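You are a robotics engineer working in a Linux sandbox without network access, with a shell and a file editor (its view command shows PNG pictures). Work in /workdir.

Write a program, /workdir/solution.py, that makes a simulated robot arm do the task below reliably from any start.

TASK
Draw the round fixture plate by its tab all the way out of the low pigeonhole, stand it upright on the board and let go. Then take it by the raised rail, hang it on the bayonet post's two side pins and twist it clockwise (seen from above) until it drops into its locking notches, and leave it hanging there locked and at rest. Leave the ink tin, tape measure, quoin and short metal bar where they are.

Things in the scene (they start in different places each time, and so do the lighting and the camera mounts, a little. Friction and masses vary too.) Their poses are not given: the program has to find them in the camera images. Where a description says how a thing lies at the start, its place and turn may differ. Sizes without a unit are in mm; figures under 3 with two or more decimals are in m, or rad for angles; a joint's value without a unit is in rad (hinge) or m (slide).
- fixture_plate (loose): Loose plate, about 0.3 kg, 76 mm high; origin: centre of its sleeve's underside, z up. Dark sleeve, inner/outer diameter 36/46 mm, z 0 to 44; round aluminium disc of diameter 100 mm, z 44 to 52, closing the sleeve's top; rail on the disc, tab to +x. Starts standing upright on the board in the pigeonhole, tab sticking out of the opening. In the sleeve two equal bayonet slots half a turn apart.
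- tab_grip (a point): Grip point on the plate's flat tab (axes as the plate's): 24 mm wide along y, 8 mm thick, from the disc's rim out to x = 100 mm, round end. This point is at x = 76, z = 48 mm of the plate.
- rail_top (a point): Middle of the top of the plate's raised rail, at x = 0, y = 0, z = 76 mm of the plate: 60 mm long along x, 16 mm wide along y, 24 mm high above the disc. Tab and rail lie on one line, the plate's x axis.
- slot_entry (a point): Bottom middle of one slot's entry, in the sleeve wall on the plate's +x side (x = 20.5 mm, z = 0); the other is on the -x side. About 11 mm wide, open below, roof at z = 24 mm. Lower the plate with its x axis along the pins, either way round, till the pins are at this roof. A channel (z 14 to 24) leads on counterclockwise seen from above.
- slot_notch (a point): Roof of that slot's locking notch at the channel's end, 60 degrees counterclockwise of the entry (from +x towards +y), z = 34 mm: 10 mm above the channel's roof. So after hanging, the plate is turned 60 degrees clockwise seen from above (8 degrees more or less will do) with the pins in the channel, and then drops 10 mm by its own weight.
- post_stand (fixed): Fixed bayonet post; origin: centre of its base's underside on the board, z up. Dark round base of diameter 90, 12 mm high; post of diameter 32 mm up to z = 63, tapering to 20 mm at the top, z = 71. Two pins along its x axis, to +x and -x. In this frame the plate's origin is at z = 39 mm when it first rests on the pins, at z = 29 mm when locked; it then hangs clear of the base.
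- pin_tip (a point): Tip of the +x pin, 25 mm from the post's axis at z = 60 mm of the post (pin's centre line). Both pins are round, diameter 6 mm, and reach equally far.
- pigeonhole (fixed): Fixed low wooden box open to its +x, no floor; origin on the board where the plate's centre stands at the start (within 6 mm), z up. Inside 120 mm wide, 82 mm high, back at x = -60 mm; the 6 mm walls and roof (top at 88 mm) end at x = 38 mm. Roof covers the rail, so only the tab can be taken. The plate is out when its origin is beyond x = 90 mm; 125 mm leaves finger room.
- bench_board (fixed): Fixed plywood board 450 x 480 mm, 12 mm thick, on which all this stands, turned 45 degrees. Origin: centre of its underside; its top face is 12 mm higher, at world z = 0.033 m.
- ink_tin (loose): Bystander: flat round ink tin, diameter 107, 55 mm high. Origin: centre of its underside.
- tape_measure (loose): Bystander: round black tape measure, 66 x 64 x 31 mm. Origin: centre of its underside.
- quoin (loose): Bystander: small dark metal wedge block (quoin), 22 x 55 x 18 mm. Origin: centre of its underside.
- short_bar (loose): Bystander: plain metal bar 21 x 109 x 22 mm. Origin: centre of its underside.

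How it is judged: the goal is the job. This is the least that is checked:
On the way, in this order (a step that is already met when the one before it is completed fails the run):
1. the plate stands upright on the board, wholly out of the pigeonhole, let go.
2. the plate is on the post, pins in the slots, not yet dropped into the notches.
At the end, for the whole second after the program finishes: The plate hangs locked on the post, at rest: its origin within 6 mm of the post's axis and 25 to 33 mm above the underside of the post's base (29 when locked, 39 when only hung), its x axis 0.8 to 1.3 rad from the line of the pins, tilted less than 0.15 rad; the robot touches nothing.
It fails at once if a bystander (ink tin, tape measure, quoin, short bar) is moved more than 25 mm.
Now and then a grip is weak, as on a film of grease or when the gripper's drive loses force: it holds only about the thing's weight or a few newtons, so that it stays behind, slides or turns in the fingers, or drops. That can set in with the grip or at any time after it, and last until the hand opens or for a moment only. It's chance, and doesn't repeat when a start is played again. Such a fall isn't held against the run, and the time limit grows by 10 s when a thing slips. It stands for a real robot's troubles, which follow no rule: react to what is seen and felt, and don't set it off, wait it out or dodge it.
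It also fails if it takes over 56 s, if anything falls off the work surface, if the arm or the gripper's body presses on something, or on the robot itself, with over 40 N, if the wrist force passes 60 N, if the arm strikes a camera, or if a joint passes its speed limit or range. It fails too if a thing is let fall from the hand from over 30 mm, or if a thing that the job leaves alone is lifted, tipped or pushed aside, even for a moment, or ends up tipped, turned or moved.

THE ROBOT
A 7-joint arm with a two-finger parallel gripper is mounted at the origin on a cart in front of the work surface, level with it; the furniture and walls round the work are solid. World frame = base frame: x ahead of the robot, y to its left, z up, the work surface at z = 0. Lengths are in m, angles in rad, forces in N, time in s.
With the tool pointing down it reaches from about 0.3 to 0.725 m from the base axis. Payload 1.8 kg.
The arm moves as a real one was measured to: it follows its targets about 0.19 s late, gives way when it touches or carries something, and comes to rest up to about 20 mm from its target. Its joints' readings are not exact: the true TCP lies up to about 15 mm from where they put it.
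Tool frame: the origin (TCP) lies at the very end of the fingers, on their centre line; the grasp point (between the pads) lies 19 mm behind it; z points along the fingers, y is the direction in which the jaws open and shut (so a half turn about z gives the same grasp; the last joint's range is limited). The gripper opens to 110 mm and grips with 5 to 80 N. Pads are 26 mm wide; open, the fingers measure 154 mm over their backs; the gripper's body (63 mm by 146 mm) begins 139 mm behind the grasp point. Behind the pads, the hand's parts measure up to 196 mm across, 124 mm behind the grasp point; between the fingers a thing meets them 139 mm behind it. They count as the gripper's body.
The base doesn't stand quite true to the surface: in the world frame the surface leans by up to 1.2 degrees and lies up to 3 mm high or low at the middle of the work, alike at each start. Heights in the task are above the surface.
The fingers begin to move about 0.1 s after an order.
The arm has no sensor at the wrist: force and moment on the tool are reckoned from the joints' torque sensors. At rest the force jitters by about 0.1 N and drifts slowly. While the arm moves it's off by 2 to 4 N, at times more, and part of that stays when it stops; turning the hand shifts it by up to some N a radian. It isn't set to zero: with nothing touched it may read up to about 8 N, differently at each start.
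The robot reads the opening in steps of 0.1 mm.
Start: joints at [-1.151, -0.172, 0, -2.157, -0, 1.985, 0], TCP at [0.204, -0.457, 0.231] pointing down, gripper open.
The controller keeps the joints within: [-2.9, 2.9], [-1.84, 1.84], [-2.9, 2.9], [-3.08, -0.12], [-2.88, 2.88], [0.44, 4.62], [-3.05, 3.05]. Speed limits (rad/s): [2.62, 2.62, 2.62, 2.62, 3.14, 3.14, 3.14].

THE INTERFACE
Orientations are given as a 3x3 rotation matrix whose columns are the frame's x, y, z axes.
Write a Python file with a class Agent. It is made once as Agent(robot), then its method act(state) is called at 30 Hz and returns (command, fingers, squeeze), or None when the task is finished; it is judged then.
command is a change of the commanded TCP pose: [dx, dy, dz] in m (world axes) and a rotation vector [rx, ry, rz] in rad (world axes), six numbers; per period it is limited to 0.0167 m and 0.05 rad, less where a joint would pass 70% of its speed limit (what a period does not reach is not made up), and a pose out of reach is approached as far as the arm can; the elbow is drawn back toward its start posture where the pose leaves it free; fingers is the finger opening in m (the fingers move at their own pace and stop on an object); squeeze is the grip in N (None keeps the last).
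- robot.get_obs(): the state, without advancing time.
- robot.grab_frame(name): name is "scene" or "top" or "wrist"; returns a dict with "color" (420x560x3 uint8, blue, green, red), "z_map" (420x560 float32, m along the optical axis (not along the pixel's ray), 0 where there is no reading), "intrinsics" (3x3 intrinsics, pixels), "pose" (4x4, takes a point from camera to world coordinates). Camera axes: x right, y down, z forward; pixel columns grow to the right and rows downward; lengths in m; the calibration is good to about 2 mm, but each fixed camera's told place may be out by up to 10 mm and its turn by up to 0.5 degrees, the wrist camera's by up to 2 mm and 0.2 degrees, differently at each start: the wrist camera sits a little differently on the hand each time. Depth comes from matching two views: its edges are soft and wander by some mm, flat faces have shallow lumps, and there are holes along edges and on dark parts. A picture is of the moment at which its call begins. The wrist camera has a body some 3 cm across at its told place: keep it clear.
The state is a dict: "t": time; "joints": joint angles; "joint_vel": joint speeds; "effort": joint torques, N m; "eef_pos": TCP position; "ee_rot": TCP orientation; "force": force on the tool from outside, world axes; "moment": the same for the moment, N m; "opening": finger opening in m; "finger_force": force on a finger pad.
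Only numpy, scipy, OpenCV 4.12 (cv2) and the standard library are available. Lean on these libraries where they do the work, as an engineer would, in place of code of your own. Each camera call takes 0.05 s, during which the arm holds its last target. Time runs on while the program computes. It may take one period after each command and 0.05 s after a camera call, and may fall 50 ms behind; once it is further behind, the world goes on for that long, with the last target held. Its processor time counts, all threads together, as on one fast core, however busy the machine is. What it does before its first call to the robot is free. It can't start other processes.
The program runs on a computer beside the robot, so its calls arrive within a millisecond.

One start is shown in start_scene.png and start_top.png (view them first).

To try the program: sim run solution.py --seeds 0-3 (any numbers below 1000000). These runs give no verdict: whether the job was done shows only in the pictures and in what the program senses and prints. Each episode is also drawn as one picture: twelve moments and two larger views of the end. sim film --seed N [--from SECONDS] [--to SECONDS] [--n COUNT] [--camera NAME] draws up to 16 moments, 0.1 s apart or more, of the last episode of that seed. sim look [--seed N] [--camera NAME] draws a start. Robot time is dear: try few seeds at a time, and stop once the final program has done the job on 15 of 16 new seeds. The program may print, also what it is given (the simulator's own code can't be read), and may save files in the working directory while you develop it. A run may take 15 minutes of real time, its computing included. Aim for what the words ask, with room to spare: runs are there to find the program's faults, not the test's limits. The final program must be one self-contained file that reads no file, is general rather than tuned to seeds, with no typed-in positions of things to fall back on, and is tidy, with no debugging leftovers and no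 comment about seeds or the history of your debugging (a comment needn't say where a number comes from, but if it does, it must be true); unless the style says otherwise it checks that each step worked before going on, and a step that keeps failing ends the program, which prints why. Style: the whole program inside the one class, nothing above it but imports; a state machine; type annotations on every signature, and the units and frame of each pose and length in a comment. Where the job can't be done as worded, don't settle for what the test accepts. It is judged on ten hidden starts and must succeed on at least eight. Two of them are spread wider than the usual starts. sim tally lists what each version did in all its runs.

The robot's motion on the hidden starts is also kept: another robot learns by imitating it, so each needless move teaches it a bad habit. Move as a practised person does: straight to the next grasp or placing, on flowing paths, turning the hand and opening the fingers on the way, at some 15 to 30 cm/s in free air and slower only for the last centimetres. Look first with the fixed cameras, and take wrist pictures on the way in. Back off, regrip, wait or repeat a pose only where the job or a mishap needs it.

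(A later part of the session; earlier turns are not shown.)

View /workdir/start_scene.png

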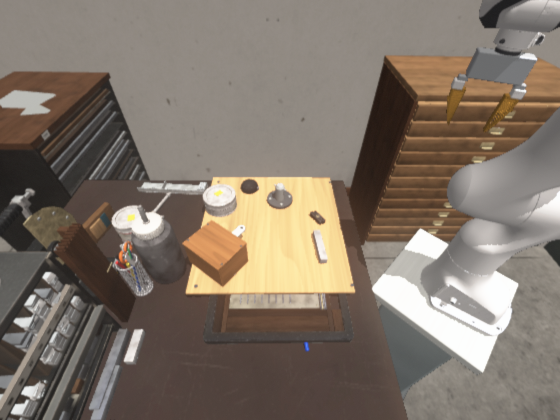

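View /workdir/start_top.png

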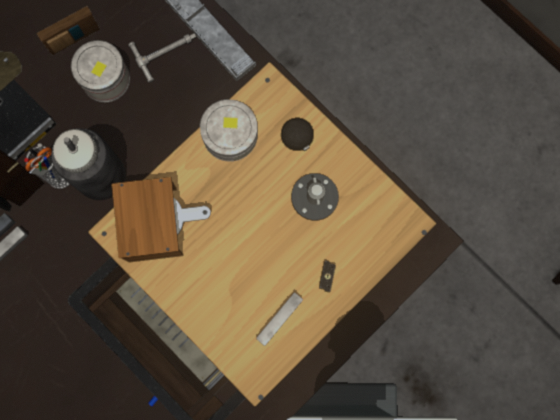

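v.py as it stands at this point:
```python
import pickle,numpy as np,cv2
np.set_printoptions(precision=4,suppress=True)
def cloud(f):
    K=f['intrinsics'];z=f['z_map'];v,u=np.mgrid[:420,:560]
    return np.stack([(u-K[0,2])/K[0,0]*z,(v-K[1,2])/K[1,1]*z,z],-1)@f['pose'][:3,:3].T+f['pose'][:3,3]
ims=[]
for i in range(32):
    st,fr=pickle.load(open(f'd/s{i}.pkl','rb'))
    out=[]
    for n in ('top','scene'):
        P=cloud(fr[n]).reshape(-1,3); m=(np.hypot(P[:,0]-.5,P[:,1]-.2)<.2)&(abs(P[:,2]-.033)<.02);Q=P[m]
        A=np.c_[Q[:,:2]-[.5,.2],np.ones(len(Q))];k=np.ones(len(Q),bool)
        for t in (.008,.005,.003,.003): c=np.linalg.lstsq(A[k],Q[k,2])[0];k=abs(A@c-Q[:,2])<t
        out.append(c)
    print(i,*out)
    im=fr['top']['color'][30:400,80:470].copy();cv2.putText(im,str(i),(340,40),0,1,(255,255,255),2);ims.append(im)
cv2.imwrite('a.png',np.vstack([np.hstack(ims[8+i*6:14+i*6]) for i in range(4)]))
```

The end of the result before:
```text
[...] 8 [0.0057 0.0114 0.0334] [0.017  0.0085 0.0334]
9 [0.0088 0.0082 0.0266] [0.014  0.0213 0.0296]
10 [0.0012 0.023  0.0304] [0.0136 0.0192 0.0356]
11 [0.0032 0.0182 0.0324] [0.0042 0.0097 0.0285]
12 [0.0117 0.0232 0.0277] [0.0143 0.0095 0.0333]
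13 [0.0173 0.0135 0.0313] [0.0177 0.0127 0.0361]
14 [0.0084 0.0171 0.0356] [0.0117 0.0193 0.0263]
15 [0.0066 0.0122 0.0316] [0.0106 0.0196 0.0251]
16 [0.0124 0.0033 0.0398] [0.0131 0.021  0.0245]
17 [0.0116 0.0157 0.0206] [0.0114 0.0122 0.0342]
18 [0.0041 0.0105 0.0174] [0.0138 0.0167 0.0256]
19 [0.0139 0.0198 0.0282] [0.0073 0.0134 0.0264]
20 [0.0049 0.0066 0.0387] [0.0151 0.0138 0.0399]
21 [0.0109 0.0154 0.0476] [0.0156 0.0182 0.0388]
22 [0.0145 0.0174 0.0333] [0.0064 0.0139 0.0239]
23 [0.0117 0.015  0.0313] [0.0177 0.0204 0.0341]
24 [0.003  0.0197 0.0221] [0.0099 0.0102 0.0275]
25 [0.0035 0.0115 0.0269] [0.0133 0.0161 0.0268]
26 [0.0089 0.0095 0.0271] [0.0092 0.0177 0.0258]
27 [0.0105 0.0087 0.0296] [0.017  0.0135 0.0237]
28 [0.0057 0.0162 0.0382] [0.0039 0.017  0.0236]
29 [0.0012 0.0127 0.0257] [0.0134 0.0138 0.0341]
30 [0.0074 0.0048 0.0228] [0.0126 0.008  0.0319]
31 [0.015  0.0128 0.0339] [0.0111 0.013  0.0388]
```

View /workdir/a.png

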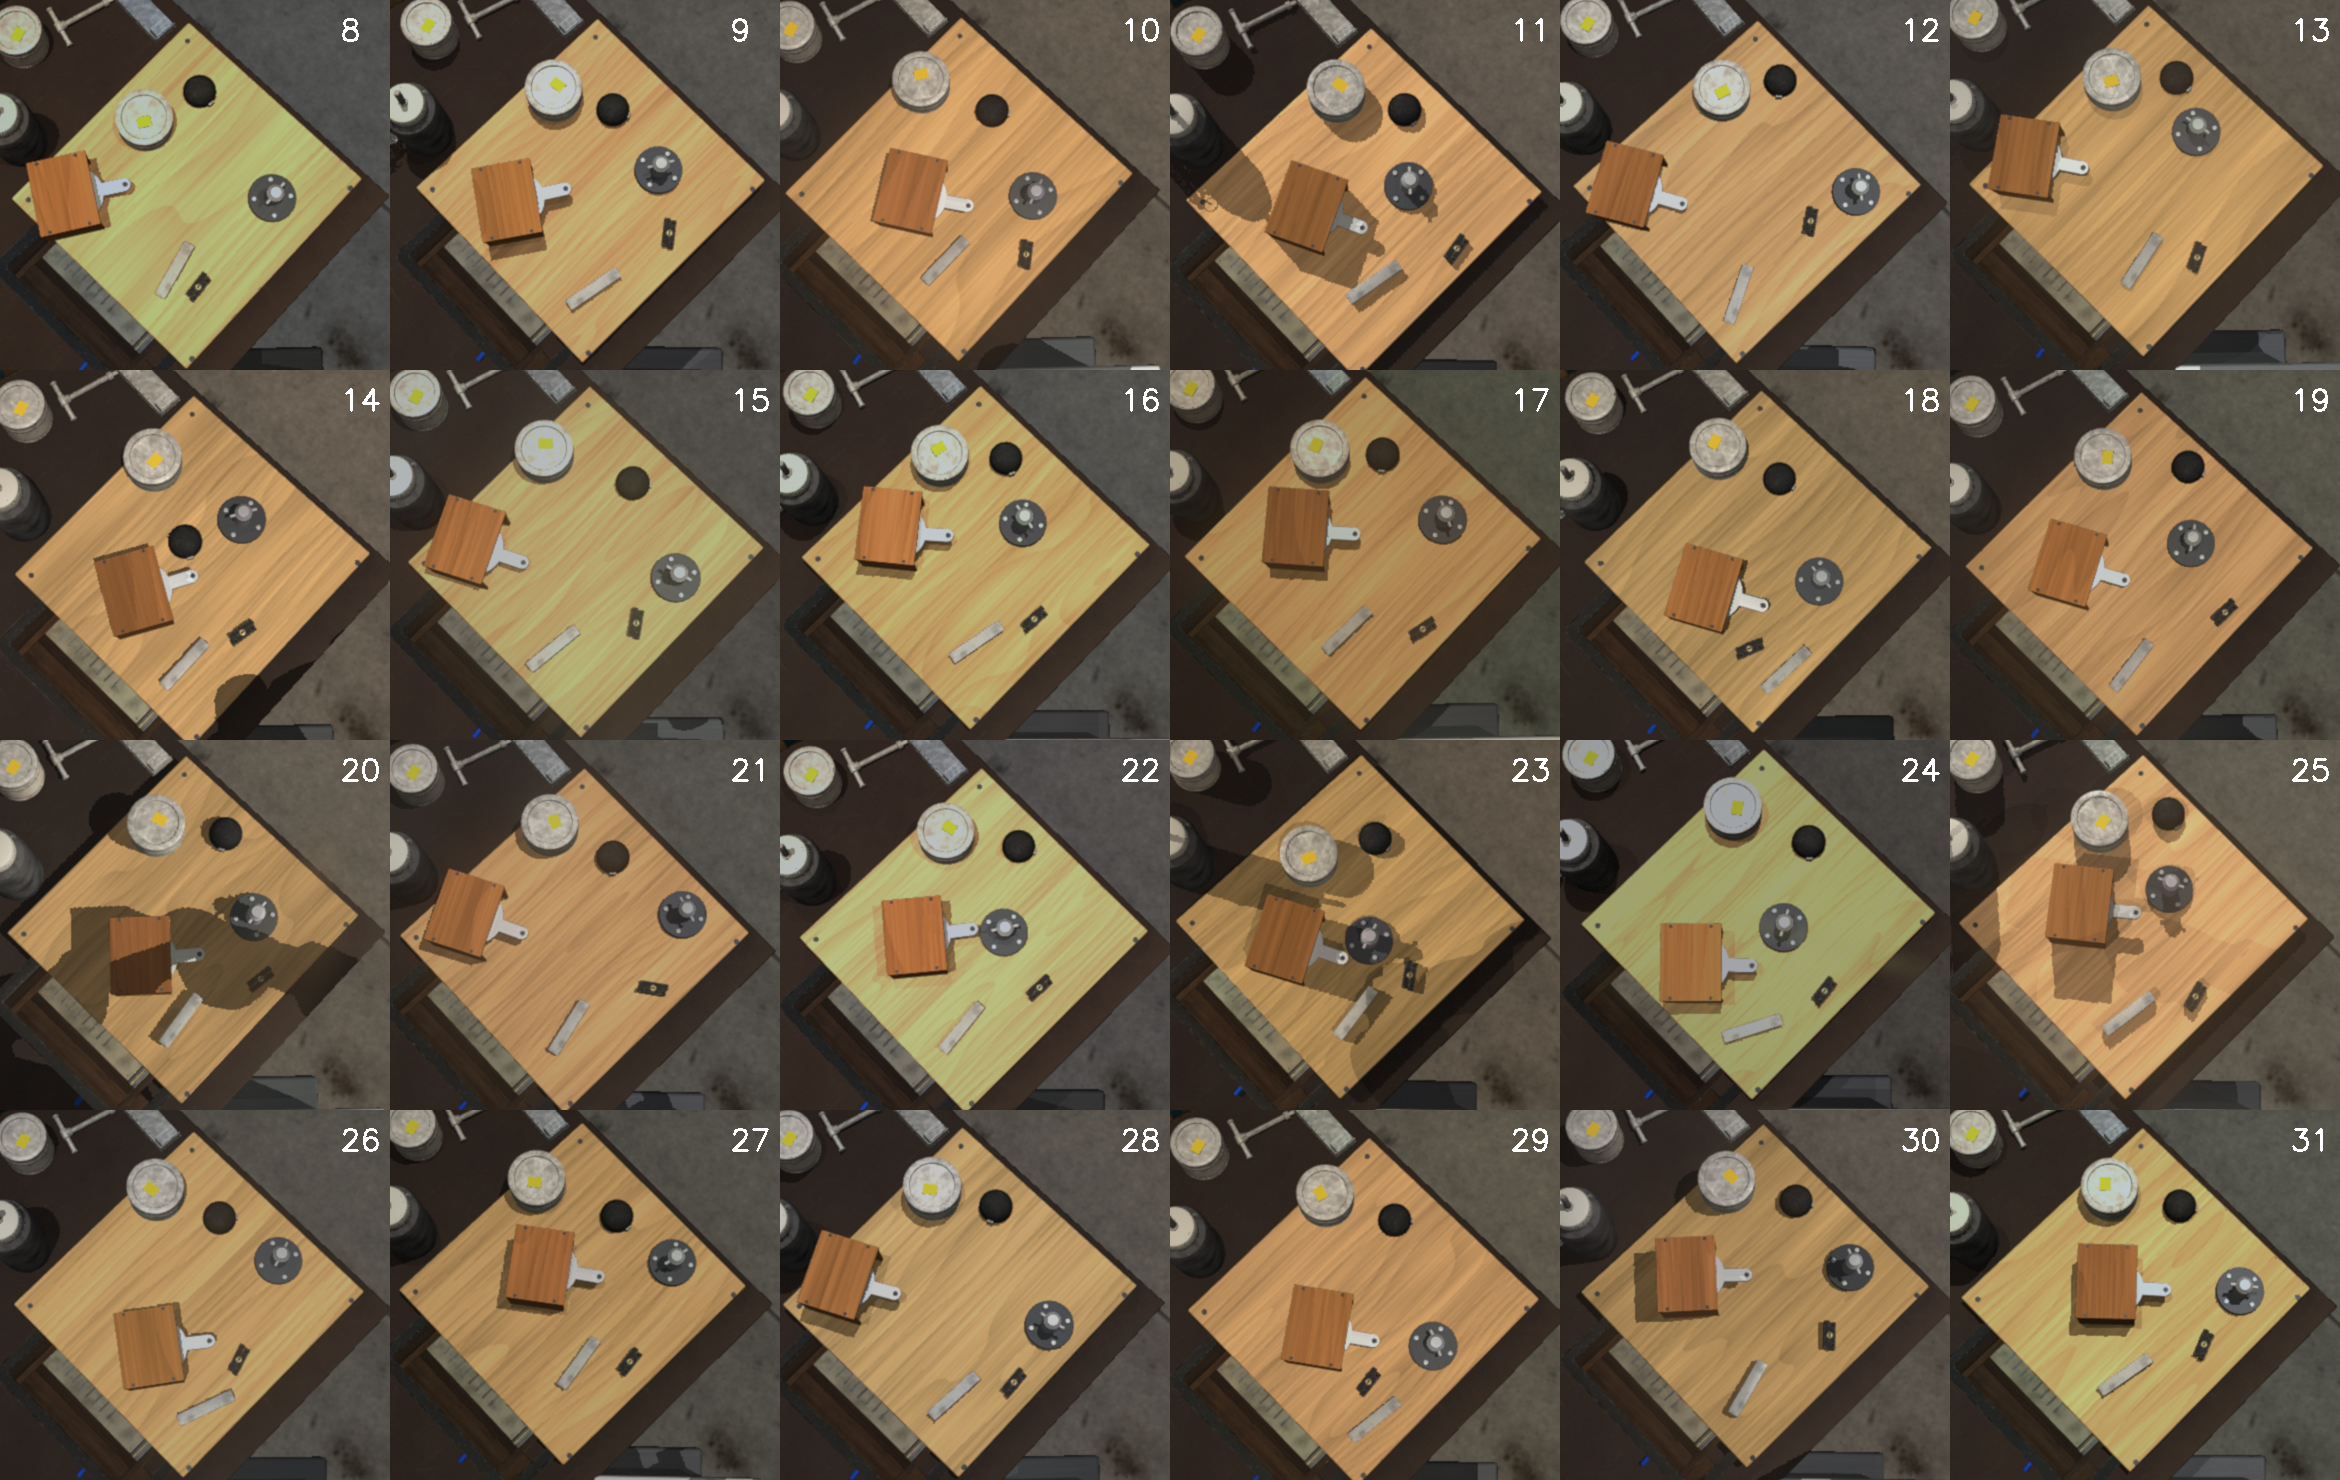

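```bash
cd /workdir; cat > coarse.py <<'E'
import numpy as np,cv2,pickle
from scipy import ndimage
from scipy.spatial.transform import Rotation
def cloud(f):
    K=f['intrinsics'];z=f['z_map'];v,u=np.mgrid[:420,:560]
    P=np.stack([(u-K[0,2])/K[0,0]*z,(v-K[1,2])/K[1,1]*z,z],-1)@f['pose'][:3,:3].T+f['pose'][:3,3]
    P[z==0]=np.nan
    return P
def coarse(f):
    P=cloud(f);c=f['color'].astype(int)
    m=(abs(P[...,2]-.033)<.025)&(c[...,2]-c[...,0]>30);Q=P[m][::5]
    A=np.c_[Q[:,:2],np.ones(len(Q))];k=abs(Q[:,2]-np.median(Q[:,2]))<.008
    for t in (.005,.003,.003): pl=np.linalg.lstsq(A[k],Q[k,2])[0];k=abs(A@pl-Q[:,2])<t
    H=P[...,2]-P[...,:2]@pl[:2]-pl[2]
    L,n=ndimage.label(abs(H-.088)<.012);best=None
    for i in range(1,n+1):
        q=P[L==i][:,:2].astype('f4')
        if len(q)<500: continue
        ce,(w,h),a=cv2.minAreaRect(q);a=np.radians(a)
        if w>h:w,h,a=h,w,a+np.pi/2
        e=abs(w-.104)+abs(h-.132)
        if best is None or e<best[0]:best=(e,np.array(ce),a,w,h)
    _,ce,a,w,h=best
    q=P[abs(H-.048)<.012][:,:2]-ce;u=np.array([np.cos(a),np.sin(a)]);x=q@u;y=q@[-u[1],u[0]]
    if ((abs(x+.09)<.02)&(abs(y)<.02)).sum()>((abs(x-.09)<.02)&(abs(y)<.02)).sum():u=-u
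    box=np.r_[ce+.014*u,np.arctan2(u[1],u[0])]
    L,n=ndimage.label(H>.056);posts=[]
    for i in range(1,n+1):
        q=P[L==i][:,:2]
        if 60<len(q)<500:
            c=q.mean(0);r=np.linalg.norm(P[...,:2]-c,axis=-1)
            posts.append((abs(np.median(H[(r>.03)&(r<.04)])-.012)+abs(np.median(H[r<.007])-.071),c,len(q)))
    posts.sort(key=lambda p:p[0])
    return pl,box,posts,w,h
if __name__=='__main__':
    np.set_printoptions(precision=3,suppress=True)
    for i in range(32):
        pl,box,posts,w,h=coarse(pickle.load(open(f'd/s{i}.pkl','rb'))[1]['top'])
        d=posts[0][1]-box[:2];u=np.array([np.cos(box[2]),np.sin(box[2])])
        print(i,box,np.array([w,h]),posts[0][1],np.array([d@u,d@[-u[1],u[0]]]),[(round(float(p[0]),3),p[2]) for p in posts])
E
python3 coarse.py
sed '/^if __name__/,$d' coarse.py > probe.py; cat >> probe.py <<'E'
class Agent:
    def __init__(s,r): s.r=r; s.g=None; s.log=[]; s.fr=[]
    def act(s,st):
        s.st=st
        if s.g is None: s.g=s.run(); s.p=st['eef_pos'].copy(); s.R=Rotation.from_matrix(st['ee_rot'])
        s.log.append((st,s.p.copy(),s.R.as_matrix()))
        o=next(s.g,None)
        if o is None: pickle.dump((s.log,s.fr),open('/workdir/d/probe.pkl','wb'))
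        return o
    def mv(s,p,yaw,T,hold=1.0,op=.06,shots=()):
        R=Rotation.from_euler('z',yaw)*Rotation.from_euler('x',np.pi)
        dp=np.array(p)-s.p;dr=(R*s.R.inv()).as_rotvec();n=int(T*30);f=lambda u:10*u**3-15*u**4+6*u**5
        for i in range(n):
            k=f((i+1)/n)-f(i/n);s.p+=dp*k;s.R=Rotation.from_rotvec(dr*k)*s.R
            if i in shots: s.fr.append((s.st,s.r.grab_frame('wrist')))
            yield np.r_[dp*k,dr*k],op,40
        for i in range(int(hold*30)): yield np.zeros(6),op,40
        s.fr.append((s.st,s.r.grab_frame('wrist')))
    def run(s):
        pl,box,posts,_,_=coarse(s.r.grab_frame('top'));post=posts[0][1];a=box[2];u=np.array([np.cos(a),np.sin(a)]);tab=box[:2]+.076*u
        yield from s.mv([*post,.17],a,3,shots=(60,70,80))
        yield from s.mv([*tab,.15],a,1.2,shots=(20,))
        yield from s.mv([*tab,.115],a,1)
        yield from s.mv([*tab,.15],a,1)
        yield from s.mv([*post,.15],a,1.2)
        yield from s.mv([*post,.15],0,1.8)
        for d in ([.01,0,0],[0,0,0],[0,.01,0],[0,0,0],[0,0,.01],[0,0,0]):
            yield from s.mv(np.r_[post,.15]+d,0,.6,.5)
E
sim run probe.py --seeds 20
cat > v.py <<'E'
import pickle,numpy as np,cv2
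from coarse import *
np.set_printoptions(precision=1,suppress=True,linewidth=200)
log,fr=pickle.load(open('d/probe.pkl','rb'))
for st,p,R in log[::6]:
    print('%.2f'%st['t'],p*1e3,(st['eef_pos']-p)*1e3,np.degrees(Rotation.from_matrix(st['ee_rot']@R.T).as_rotvec()),st['force'],st['moment']*10)
ims=[]
for st,f in [fr[i] for i in (1,3,4,5,6,9)]:
    P=cloud(f);im=cv2.applyColorMap(np.clip(np.nan_to_num(P[...,2])/0.14*255,0,255).astype('u1'),cv2.COLORMAP_TURBO);im[f['z_map']==0]=0
    ims.append(np.hstack([f['color'],im]))
cv2.imwrite('a.png',np.vstack([np.hstack(ims[i:i+2]) for i in (0,2,4)]))
E
python3 v.py
```

View /workdir/a.png

```text
0 [ 0.534  0.325 -1.939] [0.106 0.133] [0.439 0.175] [ 0.173 -0.034] [(0.001, 190)]
1 [ 0.49   0.419 -1.248] [0.107 0.134] [0.559 0.101] [ 0.323 -0.035] [(0.002, 198), (0.045, 189), (0.077, 116), (0.087, 259)]
2 [ 0.409  0.291 -1.842] [0.107 0.129] [0.429 0.063] [0.215 0.081] [(0.004, 179), (0.1, 116)]
3 [ 0.434  0.258 -1.49 ] [0.103 0.132] [0.482 0.103] [0.158 0.035] [(0.001, 198)]
4 [ 0.52   0.383 -1.908] [0.107 0.129] [0.563 0.139] [0.216 0.121] [(0.0, 179), (0.017, 107), (0.092, 267)]
5 [ 0.518  0.399 -1.711] [0.105 0.133] [0.503 0.082] [0.316 0.03 ] [(0.003, 174)]
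6 [ 0.484  0.377 -1.703] [0.106 0.132] [0.489 0.12 ] [0.254 0.039] [(0.002, 179)]
7 [ 0.501  0.404 -1.763] [0.107 0.139] [0.484 0.03 ] [0.371 0.054] [(0.002, 228)]
8 [ 0.482  0.404 -1.381] [0.107 0.135] [0.473 0.045] [ 0.351 -0.076] [(0.003, 178), (0.093, 450)]
9 [ 0.466  0.339 -1.407] [0.105 0.133] [0.534 0.08 ] [0.267 0.025] [(0.001, 213), (0.023, 135)]
10 [ 0.471  0.28  -1.816] [0.108 0.133] [0.463 0.07 ] [0.206 0.044] [(0.003, 138), (0.052, 283), (0.095, 279)]
11 [ 0.45   0.289 -1.891] [0.105 0.133] [0.502 0.121] [0.143 0.102] [(0.002, 191)]
12 [ 0.478  0.412 -1.801] [0.104 0.134] [0.488 0.009] [0.391 0.101] [(0.001, 224), (0.049, 150), (0.055, 377)]
13 [ 0.53   0.406 -1.694] [0.11  0.132] [0.583 0.114] [0.283 0.089] [(0.001, 223), (0.052, 296)]
14 [ 0.439  0.302 -1.301] [0.102 0.131] [0.572 0.121] [0.21 0.08] [(0.0, 200)]
15 [ 0.509  0.403 -1.861] [0.11  0.131] [0.452 0.043] [0.361 0.049] [(0.006, 128)]
16 [ 0.519  0.335 -1.63 ] [0.105 0.135] [0.54  0.104] [0.23  0.034] [(0.003, 158), (0.019, 74)]
17 [ 0.511  0.314 -1.675] [0.106 0.134] [0.533 0.06 ] [0.25  0.048] [(0.005, 152), (0.053, 121), (0.059, 186)]
18 [ 0.423  0.292 -1.863] [0.106 0.134] [0.447 0.096] [0.182 0.079] [(0.001, 143)]
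19 [ 0.477  0.328 -1.892] [0.1   0.129] [0.527 0.116] [0.185 0.114] [(0.004, 138)]
20 [ 0.428  0.257 -1.544] [0.106 0.131] [0.504 0.059] [0.199 0.071] [(0.005, 126), (0.088, 321)]
21 [ 0.522  0.392 -1.847] [0.105 0.131] [0.541 0.013] [0.359 0.121] [(0.001, 152), (0.045, 254), (0.056, 99)]
22 [ 0.48   0.292 -1.519] [0.105 0.135] [0.498 0.144] [0.149 0.011] [(0.004, 134)]
23 [ 0.445  0.299 -1.809] [0.109 0.131] [0.46  0.163] [0.129 0.046] [(0.004, 173), (0.049, 69)]
24 [ 0.401  0.317 -1.558] [0.103 0.131] [0.469 0.17 ] [0.148 0.065] [(0.003, 156), (0.026, 64)]
25 [ 0.504  0.284 -1.676] [0.109 0.134] [0.55  0.137] [0.142 0.061] [(0.001, 157)]
26 [ 0.389  0.264 -1.416] [0.107 0.133] [0.555 0.04 ] [0.247 0.13 ] [(0.001, 163)]
27 [ 0.528  0.246 -1.68 ] [0.106 0.134] [0.55  0.017] [0.225 0.047] [(0.001, 200), (0.042, 121)]
28 [ 0.516  0.416 -1.932] [0.105 0.131] [0.431 0.057] [0.366 0.047] [(0.003, 173), (0.14, 147)]
29 [ 0.439  0.27  -1.7  ] [0.105 0.135] [0.415 0.079] [0.192 0.001] [(0.002, 199)]
30 [ 0.499  0.308 -1.515] [0.103 0.134] [0.53  0.021] [0.289 0.015] [(0.003, 198), (0.04, 87)]
31 [ 0.514  0.244 -1.605] [0.11  0.133] [0.51  0.014] [0.23  0.004] [(0.0, 211), (0.078, 98)]
seed 20: ran (23.95 s)
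  peaks (forces smoothed over 0.04 s; joint_speed as a share of its limit): {'wrist_N': 1.63, 'joint_speed': 0.48}
seed 20 drawn, picture: /workdir/pics/film_33_20.png
1 run
0.00 [ 203.7 -456.4  229.9] [0. 0. 0.] [-0.  0.  0.] [ 1.7 -1.  -0.4] [-0.5 -1.4  1.2]
0.25 [ 204.5 -455.   229.7] [-0.8 -1.4  0.2] [ 0.  -0.   0.1] [ 1.8 -0.9 -0.3] [-0.5 -1.3  1.2]
0.45 [ 209.4 -446.4  228.7] [-5.6 -9.6  0.8] [0.  0.  0.5] [ 1.4 -1.1 -0.3] [-0.8 -1.2  1.2]
0.65 [ 221.  -426.3  226.4] [-12.8 -23.8  -0.3] [0.4 0.3 1.2] [ 1.7 -1.3 -0.3] [-1.3 -1.2  0.6]
0.85 [ 240.  -393.2  222.6] [-19.1 -37.9  -0.7] [0.8 0.8 2. ] [ 2.1 -1.5  0.2] [-1.7 -1.1  0.9]
1.05 [ 266.2 -347.6  217.3] [-23.7 -48.5   1.7] [1.1 1.  2.6] [ 1.1  0.  -0.4] [-1.  -1.2 -0.6]
1.25 [ 298.3 -291.8  210.9] [-27.3 -55.1   4.6] [1.4 1.2 3.2] [ 1.4 -1.1  1.1] [-1.6 -0.2  0.8]
1.45 [ 334.1 -229.4  203.7] [-29.6 -58.4   6.3] [1.3 1.3 3.6] [1.2 0.1 0.4] [-0.8 -0.9 -0.7]
1.65 [ 371.3 -164.8  196.2] [-31.5 -58.2   6.8] [1.  1.4 3.9] [2.8 0.  0.9] [-0.5 -1.2 -0.4]
1.85 [ 407.1 -102.5  189. ] [-32.8 -55.2   6.8] [0.5 1.4 3.8] [ 1.8 -0.8  0. ] [-0.6 -1.8  1. ]
2.05 [439.1 -46.7 182.6] [-36.  -50.8   6.4] [-0.5  1.1  3.4] [2.3 1.2 0.5] [ 1.1 -1.6 -1.3]
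2.30 [465.4  -1.1 177.3] [-33.7 -37.9   4.2] [-1.   0.8  2.7] [ 2.8 -0.2  0.5] [ 0.4 -1.7 -0.6]
2.55 [484.4  32.1 173.5] [-25.  -22.7   2.9] [-0.2  0.6  1.5] [2.4 1.8 0. ] [ 1.7 -2.8 -1.3]
2.75 [495.9  52.2 171.2] [-22.1 -18.    1.5] [0.  0.8 1.3] [ 4.1 -1.2  1.2] [-0.2 -1.8  0.2]
3.00 [500.9  60.7 170.2] [-14.5  -5.3  -0.7] [0.1 0.9 0.8] [ 3.5 -0.1  0.6] [ 0.5 -2.4 -0.7]
3.20 [501.7  62.1 170. ] [-11.2  -0.4  -1.7] [0.2 1.1 0.5] [ 2.7 -0.5  0.8] [ 0.2 -1.8 -0.2]
3.40 [501.7  62.1 170. ] [-9.7  0.2 -1.7] [0.3 1.1 0.4] [ 3.6 -0.9  1.3] [-0.1 -1.6 -0.4]
3.60 [501.7  62.1 170. ] [-9.6 -0.2 -1.6] [0.3 1.1 0.3] [ 3.8 -1.   1.3] [-0.3 -1.8 -0.4]
3.80 [501.7  62.1 170. ] [-9.6 -0.1 -1.4] [0.3 1.1 0.3] [ 3.9 -1.3  1.4] [-0.4 -1.8 -0.1]
4.00 [501.7  62.1 170. ] [-9.7  0.1 -1.3] [0.3 1.1 0.3] [ 3.5 -1.4  1.5] [-0.2 -1.5  0.2]
4.20 [501.7  62.1 170. ] [-9.8  0.1 -1.4] [0.3 1.1 0.3] [ 3.6 -1.4  1.3] [-0.4 -1.7  0.2]
4.45 [499.1  66.3 169.3] [-7.3 -3.8 -0.7] [0.3 1.1 0.3] [ 3.7 -1.5  1.4] [-0.6 -1.7 -0.1]
4.65 [486.6  87.1 165.8] [  4.4 -19.1   2.8] [0.4 1.2 0.3] [ 3.4 -2.9  1. ] [-2.1 -2.6  0.9]
4.85 [465.7 121.7 160. ] [ 17.3 -31.9   3.9] [0.3 1.6 0.5] [ 5.3 -1.   0.6] [-1.  -4.1 -1.4]
5.10 [444.8 156.2 154.2] [ 16.  -25.9  -0.5] [-0.4  2.   0.9] [3.8 0.3 0.9] [ 0.8 -2.2 -1.1]
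5.30 [432.3 177.  150.7] [ 11.1 -20.1  -0.6] [-0.7  1.9  0.9] [3.4 0.6 0.4] [ 1.  -2.8 -1.6]
5.50 [429.7 181.2 150. ] [ 0.7 -5.7 -2.4] [-0.9  1.7  1. ] [2.8 0.4 0.6] [ 1.6 -1.9 -1. ]
5.70 [429.7 181.2 150. ] [-3.  -1.  -3.3] [-1.   1.6  0.9] [4.  0.4 0.2] [ 1.  -3.2 -1.7]
5.90 [429.7 181.2 150. ] [-2.4 -2.4 -3. ] [-0.7  1.7  0.6] [ 3.2 -0.8 -0.6] [-0.3 -4.  -0.3]
6.10 [429.7 181.2 150. ] [-2.6 -2.1 -2.6] [-0.5  1.7  0.5] [ 3.5 -0.2 -0.7] [-0.1 -4.1 -1. ]
6.30 [429.7 181.2 150. ] [-3.3 -0.8 -2.4] [-0.3  1.7  0.5] [ 3.4 -0.4  0.5] [ 0.1 -2.9 -0.6]
6.50 [429.7 181.2 150. ] [-3.8  0.2 -2.2] [-0.1  1.8  0.4] [ 3.7 -0.5  0.4] [ 0.1 -3.1 -0.8]
6.75 [429.7 181.2 148. ] [-4.2  0.9 -0. ] [0.1 1.8 0.3] [ 3.9 -0.8  0.4] [-0.3 -3.2 -0.6]
6.95 [429.7 181.2 138.9] [-4.3  0.6  7.5] [0.1 1.7 0.3] [ 3.3 -0.7  0.5] [-0.2 -2.9 -0.5]
7.15 [429.7 181.2 126.1] [-5.2 -0.4 13.5] [0.1 1.4 0.3] [ 2.9 -1.   0.8] [-0.2 -2.4  0.1]
7.35 [429.7 181.2 117. ] [-6.2 -0.9 10.3] [0.  1.4 0.3] [ 3.4 -0.3 -0.3] [-0.1 -3.3 -0.9]
7.55 [429.7 181.2 115. ] [-6.6 -1.   2.2] [0.  1.5 0.3] [ 2.9  0.5 -0.4] [ 0.3 -3.  -1.6]
7.75 [429.7 181.2 115. ] [-6.3 -0.9 -0.4] [0.  1.6 0.3] [ 3.4 -0.  -0.5] [ 0.1 -3.5 -1.4]
7.95 [429.7 181.2 115. ] [-6.2 -0.7 -0.2] [0.  1.6 0.3] [ 3.6  0.1 -0.3] [ 0.2 -3.6 -1.4]
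8.15 [429.7 181.2 115. ] [-6.1 -0.7 -0. ] [0.  1.5 0.3] [ 3.8  0.3 -0.3] [ 0.2 -3.7 -1.7]
8.35 [429.7 181.2 115. ] [-6.1 -0.7  0.1] [0.  1.5 0.3] [ 3.5  0.1 -0.2] [ 0.1 -3.6 -1.4]
8.55 [429.7 181.2 115. ] [-6.  -0.7  0.2] [0.  1.5 0.3] [ 3.7  0.2 -0.4] [ 0.1 -3.7 -1.5]
8.80 [429.7 181.2 117. ] [-6.  -0.7 -1.8] [0.  1.5 0.3] [ 3.5  0.1 -0.5] [ 0.  -3.8 -1.3]
9.00 [429.7 181.2 126.1] [ -6.   -0.6 -10.8] [0.  1.5 0.3] [ 3.6 -0.2 -0.5] [-0.3 -3.7 -1.1]
9.20 [429.7 181.2 138.9] [ -3.1   0.8 -20.1] [0.2 1.1 0.3] [ 2.8  0.2 -0.6] [ 0.1 -3.  -1.2]
9.40 [429.7 181.2 148. ] [  1.    2.6 -18.2] [0.5 0.5 0.3] [ 4.3 -1.   1.5] [-0.  -2.1 -0.5]
9.60 [429.7 181.2 150. ] [ 1.6  2.8 -9.6] [0.6 0.2 0.3] [4.3 0.3 0.3] [ 0.  -3.3 -1.9]
9.80 [429.7 181.2 150. ] [ 1.4  2.7 -6.7] [0.6 0.1 0.4] [ 4.1 -0.5 -0. ] [-0.4 -3.2 -0.9]
10.00 [429.7 181.2 150. ] [ 1.2  2.5 -6.7] [0.6 0.2 0.3] [ 4.  -0.4  0.2] [-0.4 -3.  -1. ]
10.20 [429.7 181.2 150. ] [ 1.2  2.5 -6.7] [0.6 0.2 0.3] [ 4.1 -0.4 -0.1] [-0.3 -3.1 -1.1]
10.40 [429.7 181.2 150. ] [ 1.2  2.5 -6.7] [0.6 0.2 0.3] [ 4.  -0.4  0.1] [-0.3 -3.2 -1.1]
10.60 [429.7 181.2 150. ] [ 1.2  2.5 -6.6] [0.5 0.2 0.3] [ 4.  -0.5 -0.2] [-0.3 -3.2 -1.1]
10.85 [432.3 177.  150. ] [-1.3  6.6 -6.6] [0.5 0.2 0.3] [ 3.8 -0.3 -0.1] [-0.1 -3.1 -1. ]
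11.05 [444.8 156.2 150. ] [-11.6  21.9  -6.5] [ 0.4  0.1 -0.1] [ 1.6 -0.8  0.2] [ 0.1 -1.3  0.9]
11.25 [465.7 121.7 150. ] [-22.4  36.9  -4.5] [ 0.4 -0.2 -0.6] [2.4 0.4 0.5] [ 0.9 -1.3 -0.8]
11.45 [486.6  87.1 150. ] [-23.3  36.5  -1.8] [ 0.6 -0.6 -0.8] [ 2.4  0.3 -0.6] [-0.3 -2.7 -1.2]
11.65 [499.1  66.3 150. ] [-15.   21.1  -1.8] [ 0.6 -0.7 -1. ] [3.4 0.2 0.2] [-0.8 -2.7 -2.3]
11.85 [501.7  62.1 150. ] [-4.8  5.3 -3.3] [ 0.5 -0.5 -1. ] [ 3.4 -1.6  0.5] [-1.4 -2.2 -0.3]
12.05 [501.7  62.1 150. ] [-1.4  2.7 -4.2] [ 0.4 -0.4 -0.9] [ 2.6 -1.1  0.2] [-0.5 -2.  -0. ]
12.25 [501.7  62.1 150. ] [-1.3  2.7 -3.9] [ 0.4 -0.4 -0.9] [ 2.4 -1.   0.3] [-0.5 -1.6  0.1]
12.45 [501.7  62.1 150. ] [-1.3  2.8 -3.9] [ 0.4 -0.4 -0.9] [ 1.9 -1.1  0.2] [-0.6 -1.5  0.3]
12.65 [501.7  62.1 150. ] [-1.4  3.2 -3.9] [ 0.4 -0.4 -0.8] [ 1.8 -1.1 -0.2] [-0.7 -2.   0.2]
12.85 [501.7  62.1 150. ] [-1.4  3.2 -3.9] [ 0.4 -0.4 -0.8] [ 1.8 -1.  -0.3] [-0.8 -1.8  0.2]
13.10 [501.7  62.1 150. ] [-1.4  3.  -3.9] [ 0.4 -0.4 -1.8] [ 1.5 -0.8 -0.3] [-0.6 -2.   0.2]
13.30 [501.7  62.1 150. ] [-1.4  3.  -3.8] [ 0.4 -0.4 -5.9] [ 2.1 -0.4 -0.4] [-0.5 -2.3 -0.3]
13.50 [501.7  62.1 150. ] [-1.4  3.1 -3.8] [  0.4  -0.4 -11.4] [2.3 0.9 1.1] [ 0.7 -0.9 -1.8]
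13.70 [501.7  62.1 150. ] [-1.4  3.1 -3.8] [  0.4  -0.4 -16.1] [ 2.9 -0.3  0.8] [-0.2 -1.2  0.3]
13.90 [501.7  62.1 150. ] [-1.4  3.1 -3.8] [  0.4  -0.3 -18.6] [ 0.1 -1.  -0.4] [-0.3 -1.1  0.8]
14.10 [501.7  62.1 150. ] [-1.4  3.1 -3.8] [  0.4  -0.3 -18.2] [-0.  -0.5 -0.8] [ 0.3 -0.9  0.4]
14.30 [501.7  62.1 150. ] [-1.3  3.1 -3.8] [  0.4  -0.4 -14.3] [-1.1 -1.2 -0.3] [-0.2  0.2  0.2]
14.50 [501.7  62.1 150. ] [-1.2  3.1 -3.7] [ 0.4 -0.4 -8.7] [-0.9 -2.9  0.6] [-1.8  0.8  0.5]
14.70 [501.7  62.1 150. ] [-1.1  3.1 -3.6] [ 0.4 -0.4 -4. ] [-1.7 -3.2  0.1] [-1.8  1.  -0.1]
14.90 [501.7  62.1 150. ] [-1.1  3.1 -3.6] [ 0.4 -0.4 -2.5] [-2.5 -2.9  0.3] [-1.7  1.6 -1.2]
15.10 [501.7  62.1 150. ] [-1.1  3.1 -3.6] [ 0.4 -0.4 -2.2] [-1.9 -3.2  0.4] [-2.   1.2 -0.5]
15.30 [501.7  62.1 150. ] [-1.1  3.1 -3.6] [ 0.4 -0.4 -2.2] [-1.9 -3.3  0.4] [-2.2  1.4 -0.5]
15.50 [501.7  62.1 150. ] [-1.1  2.8 -3.6] [ 0.4 -0.4 -2.2] [-2.1 -3.3  0.6] [-2.2  1.4 -0.7]
15.70 [501.7  62.1 150. ] [-1.   2.3 -3.6] [ 0.4 -0.4 -2.2] [-2.2 -3.1  0.6] [-2.3  1.5 -0.9]
15.95 [503.8  62.1 150. ] [-3.   2.2 -3.6] [ 0.3 -0.4 -2.2] [-2.1 -3.2  0.9] [-2.5  1.6 -0.7]
16.15 [509.6  62.1 150. ] [-7.2  2.1 -2.5] [ 0.3 -0.6 -2.2] [-1.6 -2.6  0.3] [-1.5  1.2 -0.1]
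16.35 [511.7  62.1 150. ] [-4.2  1.8 -1.6] [ 0.3 -0.8 -2.2] [-1.6 -3.8 -0.3] [-1.4  0.8 -0.1]
16.55 [511.7  62.1 150. ] [-1.3  1.5 -2.4] [ 0.3 -0.8 -2.2] [-2.  -4.5  0.7] [-3.   1.4 -0.4]
16.75 [511.7  62.1 150. ] [-0.8  1.6 -2.9] [ 0.2 -0.7 -2.1] [-2.  -3.9  0.4] [-2.4  1.3 -0.3]
17.00 [511.3  62.1 150. ] [-0.4  1.6 -2.8] [ 0.2 -0.7 -2.1] [-1.9 -4.   0.3] [-2.3  1.2 -0.2]
17.20 [506.7  62.1 150. ] [ 4.3  1.6 -2.7] [ 0.2 -0.7 -2.1] [-2.  -4.1  0.3] [-2.4  1.4 -0.5]
17.40 [502.   62.1 150. ] [ 8.3  2.  -2.9] [ 0.2 -0.6 -2.1] [-2.2 -4.4  0.1] [-2.3  1.3 -0.3]
17.60 [501.7  62.1 150. ] [ 7.6  2.4 -3.6] [ 0.2 -0.5 -2. ] [-2.1 -3.2  0.1] [-1.5  1.4 -0.8]
17.80 [501.7  62.1 150. ] [ 7.1  2.3 -4. ] [ 0.2 -0.5 -2. ] [-2.  -3.5  0.1] [-1.7  1.2 -0.6]
18.00 [501.7  62.1 150. ] [ 7.1  2.2 -4. ] [ 0.2 -0.5 -2. ] [-1.9 -3.5  0.1] [-1.8  1.3 -0.5]
18.25 [501.7  64.2 150. ] [ 7.1  0.2 -4. ] [ 0.1 -0.5 -2. ] [-1.9 -3.7  0.1] [-1.9  1.2 -0.5]
18.45 [501.7  70.  150. ] [ 6.9 -3.7 -4. ] [ 0.1 -0.5 -1.8] [-1.9 -4.   0.2] [-2.1  1.2 -0.3]
18.65 [501.7  72.1 150. ] [ 6.3 -1.3 -4. ] [ 0.1 -0.5 -1.3] [-1.4 -3.7  1.4] [-3.   1.4  0.3]
18.85 [501.7  72.1 150. ] [ 6.   0.6 -4. ] [ 0.1 -0.5 -1.1] [-1.3 -3.2  1.2] [-2.7  1.1 -0.1]
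19.05 [501.7  72.1 150. ] [ 6.   0.6 -4. ] [ 0.1 -0.5 -1.1] [-1.  -3.2  1.1] [-2.6  1.1  0.3]
19.30 [501.7  71.8 150. ] [ 6.   0.9 -4. ] [ 0.1 -0.5 -1.1] [-0.9 -3.   1.2] [-2.5  1.1  0.2]
19.50 [501.7  67.1 150. ] [ 6.1  5.4 -4. ] [ 0.1 -0.5 -1.1] [-1.3 -2.6  0.9] [-2.   1.1 -0.2]
19.70 [501.7  62.5 150. ] [ 6.5  6.9 -4. ] [ 0.1 -0.5 -1.4] [-0.4 -2.9  0.4] [-1.7  0.5  0.8]
19.90 [501.7  62.1 150. ] [ 7.   3.3 -4. ] [ 0.1 -0.5 -1.9] [-1.4 -3.2 -0.4] [-1.5  0.7 -0.2]
20.10 [501.7  62.1 150. ] [ 7.1  2.6 -4. ] [ 0.1 -0.5 -2. ] [-1.6 -2.8  0.3] [-1.6  0.8 -0.3]
20.30 [501.7  62.1 150. ] [ 7.1  2.6 -4. ] [ 0.1 -0.5 -2. ] [-1.5 -2.7  0.3] [-1.4  1.  -0.3]
20.55 [501.7  62.1 152.1] [ 7.1  2.6 -6.1] [ 0.1 -0.5 -2. ] [-1.4 -2.6  0.3] [-1.5  1.1 -0.3]
20.75 [501.7  62.1 157.9] [  6.5   2.6 -11.6] [ 0.1 -0.4 -2. ] [-1.4 -3.4 -0.4] [-1.5  0.6  0.1]
20.95 [501.7  62.1 160. ] [  5.1   2.4 -10.4] [ 0.1 -0.4 -2. ] [-1.3 -3.1 -0.1] [-1.4  0.7  0.1]
21.15 [501.7  62.1 160. ] [ 4.6  2.4 -7.1] [ 0.1 -0.5 -2. ] [-0.8 -3.  -0.2] [-1.   0.4  0.4]
21.35 [501.7  62.1 160. ] [ 4.5  2.3 -6.7] [ 0.1 -0.5 -2. ] [-1.1 -3.2 -0.5] [-1.1  0.5  0.2]
21.60 [501.7  62.1 159.6] [ 4.5  2.2 -6.4] [ 0.1 -0.5 -2. ] [-1.3 -3.  -0.6] [-0.9  0.5 -0.1]
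21.80 [501.7  62.1 155. ] [ 4.5  2.1 -1.8] [ 0.1 -0.5 -2. ] [-1.4 -3.  -0.5] [-1.   0.6 -0.2]
22.00 [501.7  62.1 150.4] [4.1 2.  2.5] [ 0.1 -0.4 -2. ] [-1.6 -3.7 -0.1] [-1.4  0.7 -0.2]
22.20 [501.7  62.1 150. ] [1.7 1.5 0.6] [ 0.1 -0.2 -2. ] [-1.9 -3.   0.4] [-1.9  1.4 -0.7]
22.40 [501.7  62.1 150. ] [1.  1.4 0. ] [ 0.1 -0.1 -2. ] [-2.1 -2.9 -0.2] [-1.   0.8 -0.8]
22.60 [501.7  62.1 150. ] [1.  1.3 0. ] [ 0.1 -0.1 -2. ] [-2.1 -3.  -0.1] [-1.2  0.9 -0.7]
```

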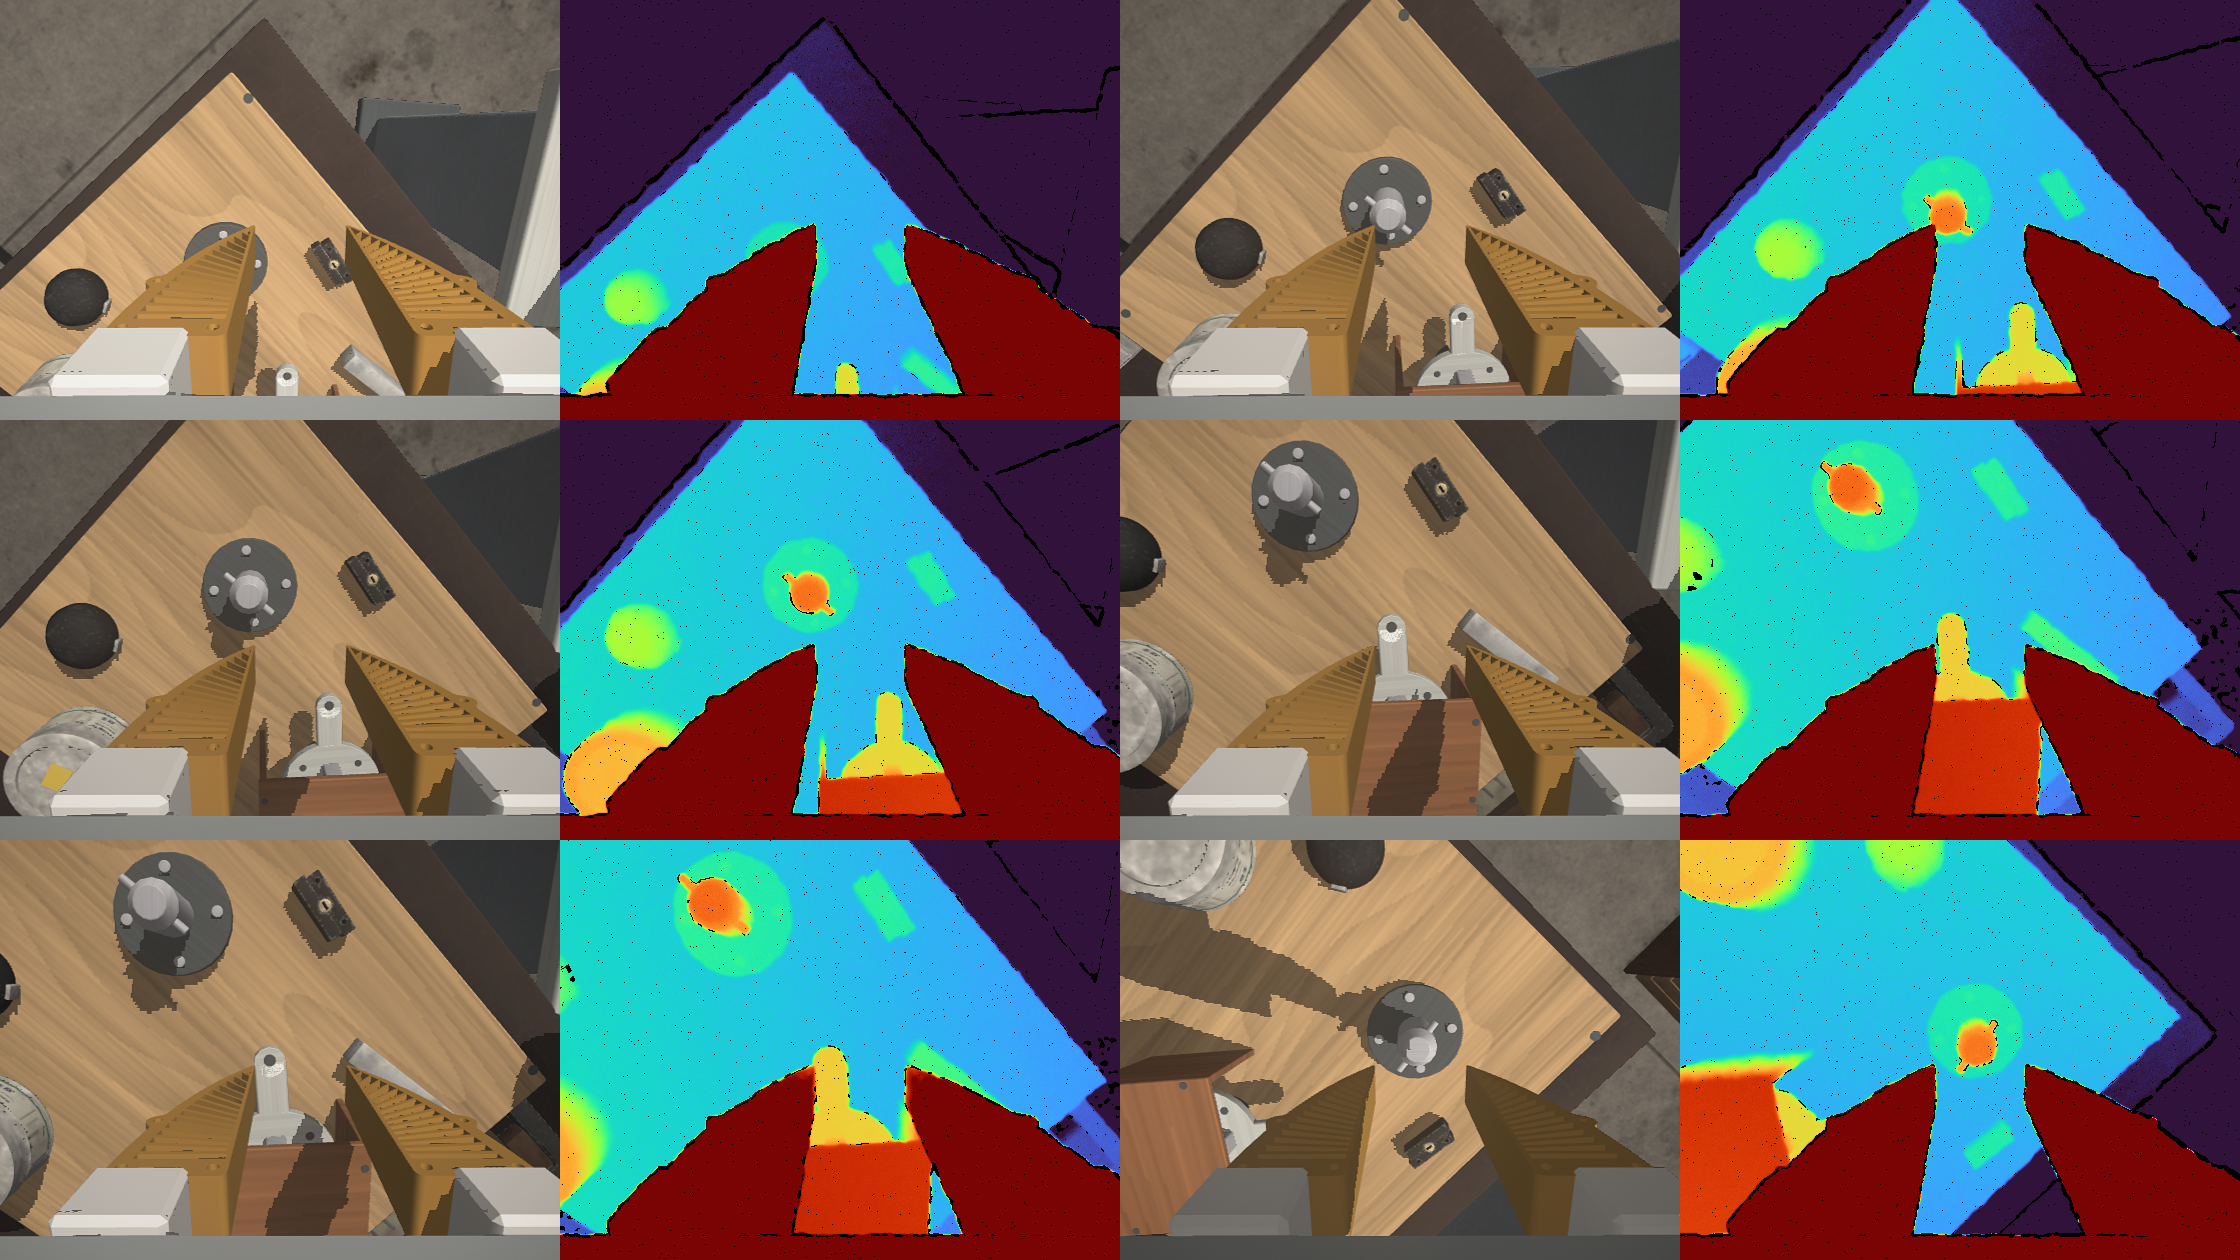

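```bash
cd /workdir; cat > v.py <<'E'
import pickle,numpy as np,cv2
from coarse import *
np.set_printoptions(precision=1,suppress=True,linewidth=200)
log,fr=pickle.load(open('d/probe.pkl','rb'))
ims=[]
for st,f in fr:
    P=cloud(f);Q=P[(abs(P[...,2]-.038)<.015)][::7]
    A=np.c_[Q[:,:2]-[.5,.06],np.ones(len(Q))];k=abs(Q[:,2]-np.median(Q[:,2]))<.008
    for t in (.005,.003,.002,.002): pl=np.linalg.lstsq(A[k],Q[k,2])[0];k=abs(A@pl-Q[:,2])<t
    H=P[...,2]-(P[...,:2]-[.5,.06])@pl[:2]-pl[2]; XY=P[...,:2]+H[...,None]*pl[:2]
    m=(H>.055)&(H<.08)&(np.linalg.norm(XY-[.504,.06],axis=-1)<.05)
    if m.sum()<50: continue
    c=XY[m&(H>.066)].mean(0);d=XY[m]-c;z=d[:,0]+1j*d[:,1];z=z[abs(z)>.0185];a=np.angle((z**2).sum())/2
    # ortho colour
    g=np.mgrid[-120:120,-120:120].transpose(1,2,0)*.0005+c;row=[]
    for h in (.015,.061):
        W=np.dstack([g-h*pl[:2],(g-[.5,.06])@pl[:2]+pl[2]+h]);C=(W-f['pose'][:3,3])@f['pose'][:3,:3]@f['intrinsics'].T
        row.append(cv2.remap(f['color'],(C[...,:2]/C[...,2:]).astype('f4'),None,1))
    o=row[0][...,0].astype('f4');r=np.linalg.norm(g-c,axis=-1);ring=(r>.028)&(r<.042)
    L,n=ndimage.label(ring&(o>np.median(o[ring])*1.5));b=[g[L==i].mean(0)-c for i in range(1,n+1) if 100<(L==i).sum()<400]
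    print('%.1f'%st['t'],st['eef_pos']*1e3,pl*1e3,c*1e3,'%.1f %.1f'%(np.degrees(a),np.percentile(H[m],85)*1e3),np.array([np.degrees(np.arctan2(x[1],x[0])+np.pi/4)%90 for x in b]),np.array([np.hypot(*x)*1e3 for x in b]))
    ims.append(np.vstack(row))
cv2.imwrite('a.png',np.hstack(ims[:8]))
E
python3 v.py
```

View /workdir/a.png

```text
2.8 [478.   40.5 171.8] [26.5 -5.9 35.1] [507.5  59.5] -28.0 70.9 [47.3 64.7 42.2 62.9 55. ] [29.6 34.9 30.2 32.3 39.3]
4.2 [491.9  62.2 168.6] [29.3 -4.1 35.4] [515.6  62.2] -36.2 71.1 [50.7 81.5 54.4 51.1 52.9] [34.4 34.4 35.5 33.3 33.4]
4.9 [478.  100.4 160.8] [31.  -1.7 36.3] [516.5  63.7] -38.4 71.2 [50.6 84.6 53.4 52.5 53.3] [33.7 30.7 35.2 33.1 34.2]
6.5 [425.9 181.3 147.8] [33.8  3.7 38. ] [518.7  69.7] -37.5 71.2 [53.3 52.1 53.8 50.8] [32.8 33.7 34.7 35. ]
8.6 [423.7 180.4 115.2] [33.7  5.8 37.7] [517.9  71.6] -37.0 71.3 [53.6 51.6 54.4 50.7] [32.5 33.6 34.8 35.3]
10.6 [430.9 183.7 143.4] [34.3  5.  38. ] [518.7  70.3] -38.2 71.1 [53.  52.  53.9 51.1] [32.8 33.8 34.5 35. ]
12.8 [500.3  65.3 146.1] [30.4 -1.1 35.5] [514.9  63.9] -20.4 71.1 [50.9 79.9 52.7 52.8 52.9] [33.4 34.8 36.  33.2 34.3]
15.7 [500.7  64.4 146.4] [28.4 -3.4 35.4] [516.3  63.1] -47.8 71.1 [23.6 55.  50.9 51.5] [34.4 34.3 34.2 33.4]
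16.9 [510.9  63.8 147.2] [28.4 -3.7 35.4] [517.3  62.9] -54.2 71.1 [25.4 56.7 49.4 51.3] [36.7 34.3 34.3 32.4]
18.0 [508.8  64.4 146. ] [28.3 -3.8 35.4] [517.2  62.7] 87.1 71.0 [24.9 56.4 49.6 51.9] [36.7 34.6 34.  32.5]
19.1 [507.7  72.7 146. ] [28.7 -3.5 35.6] [517.4  62.9] -74.9 71.2 [27.2 56.2 49.7 51.9] [35.8 34.6 34.  32.6]
20.3 [508.8  64.7 146. ] [28.4 -3.7 35.4] [516.8  63. ] -53.6 71.1 [25.3 55.7 50.3 51.4] [36.1 34.3 34.4 32.9]
21.4 [506.2  64.4 153.2] [28.3 -3.9 35.5] [517.   62.6] -37.7 71.2 [24.6 56.  50.  51.6] [35.5 34.4 34.1 32.8]
22.6 [502.7  63.5 150. ] [28.4 -3.8 35.5] [516.8  62.9] -45.6 71.1 [24.5 55.8 50.2 51.5] [35.2 34.3 34.3 32.9]
```

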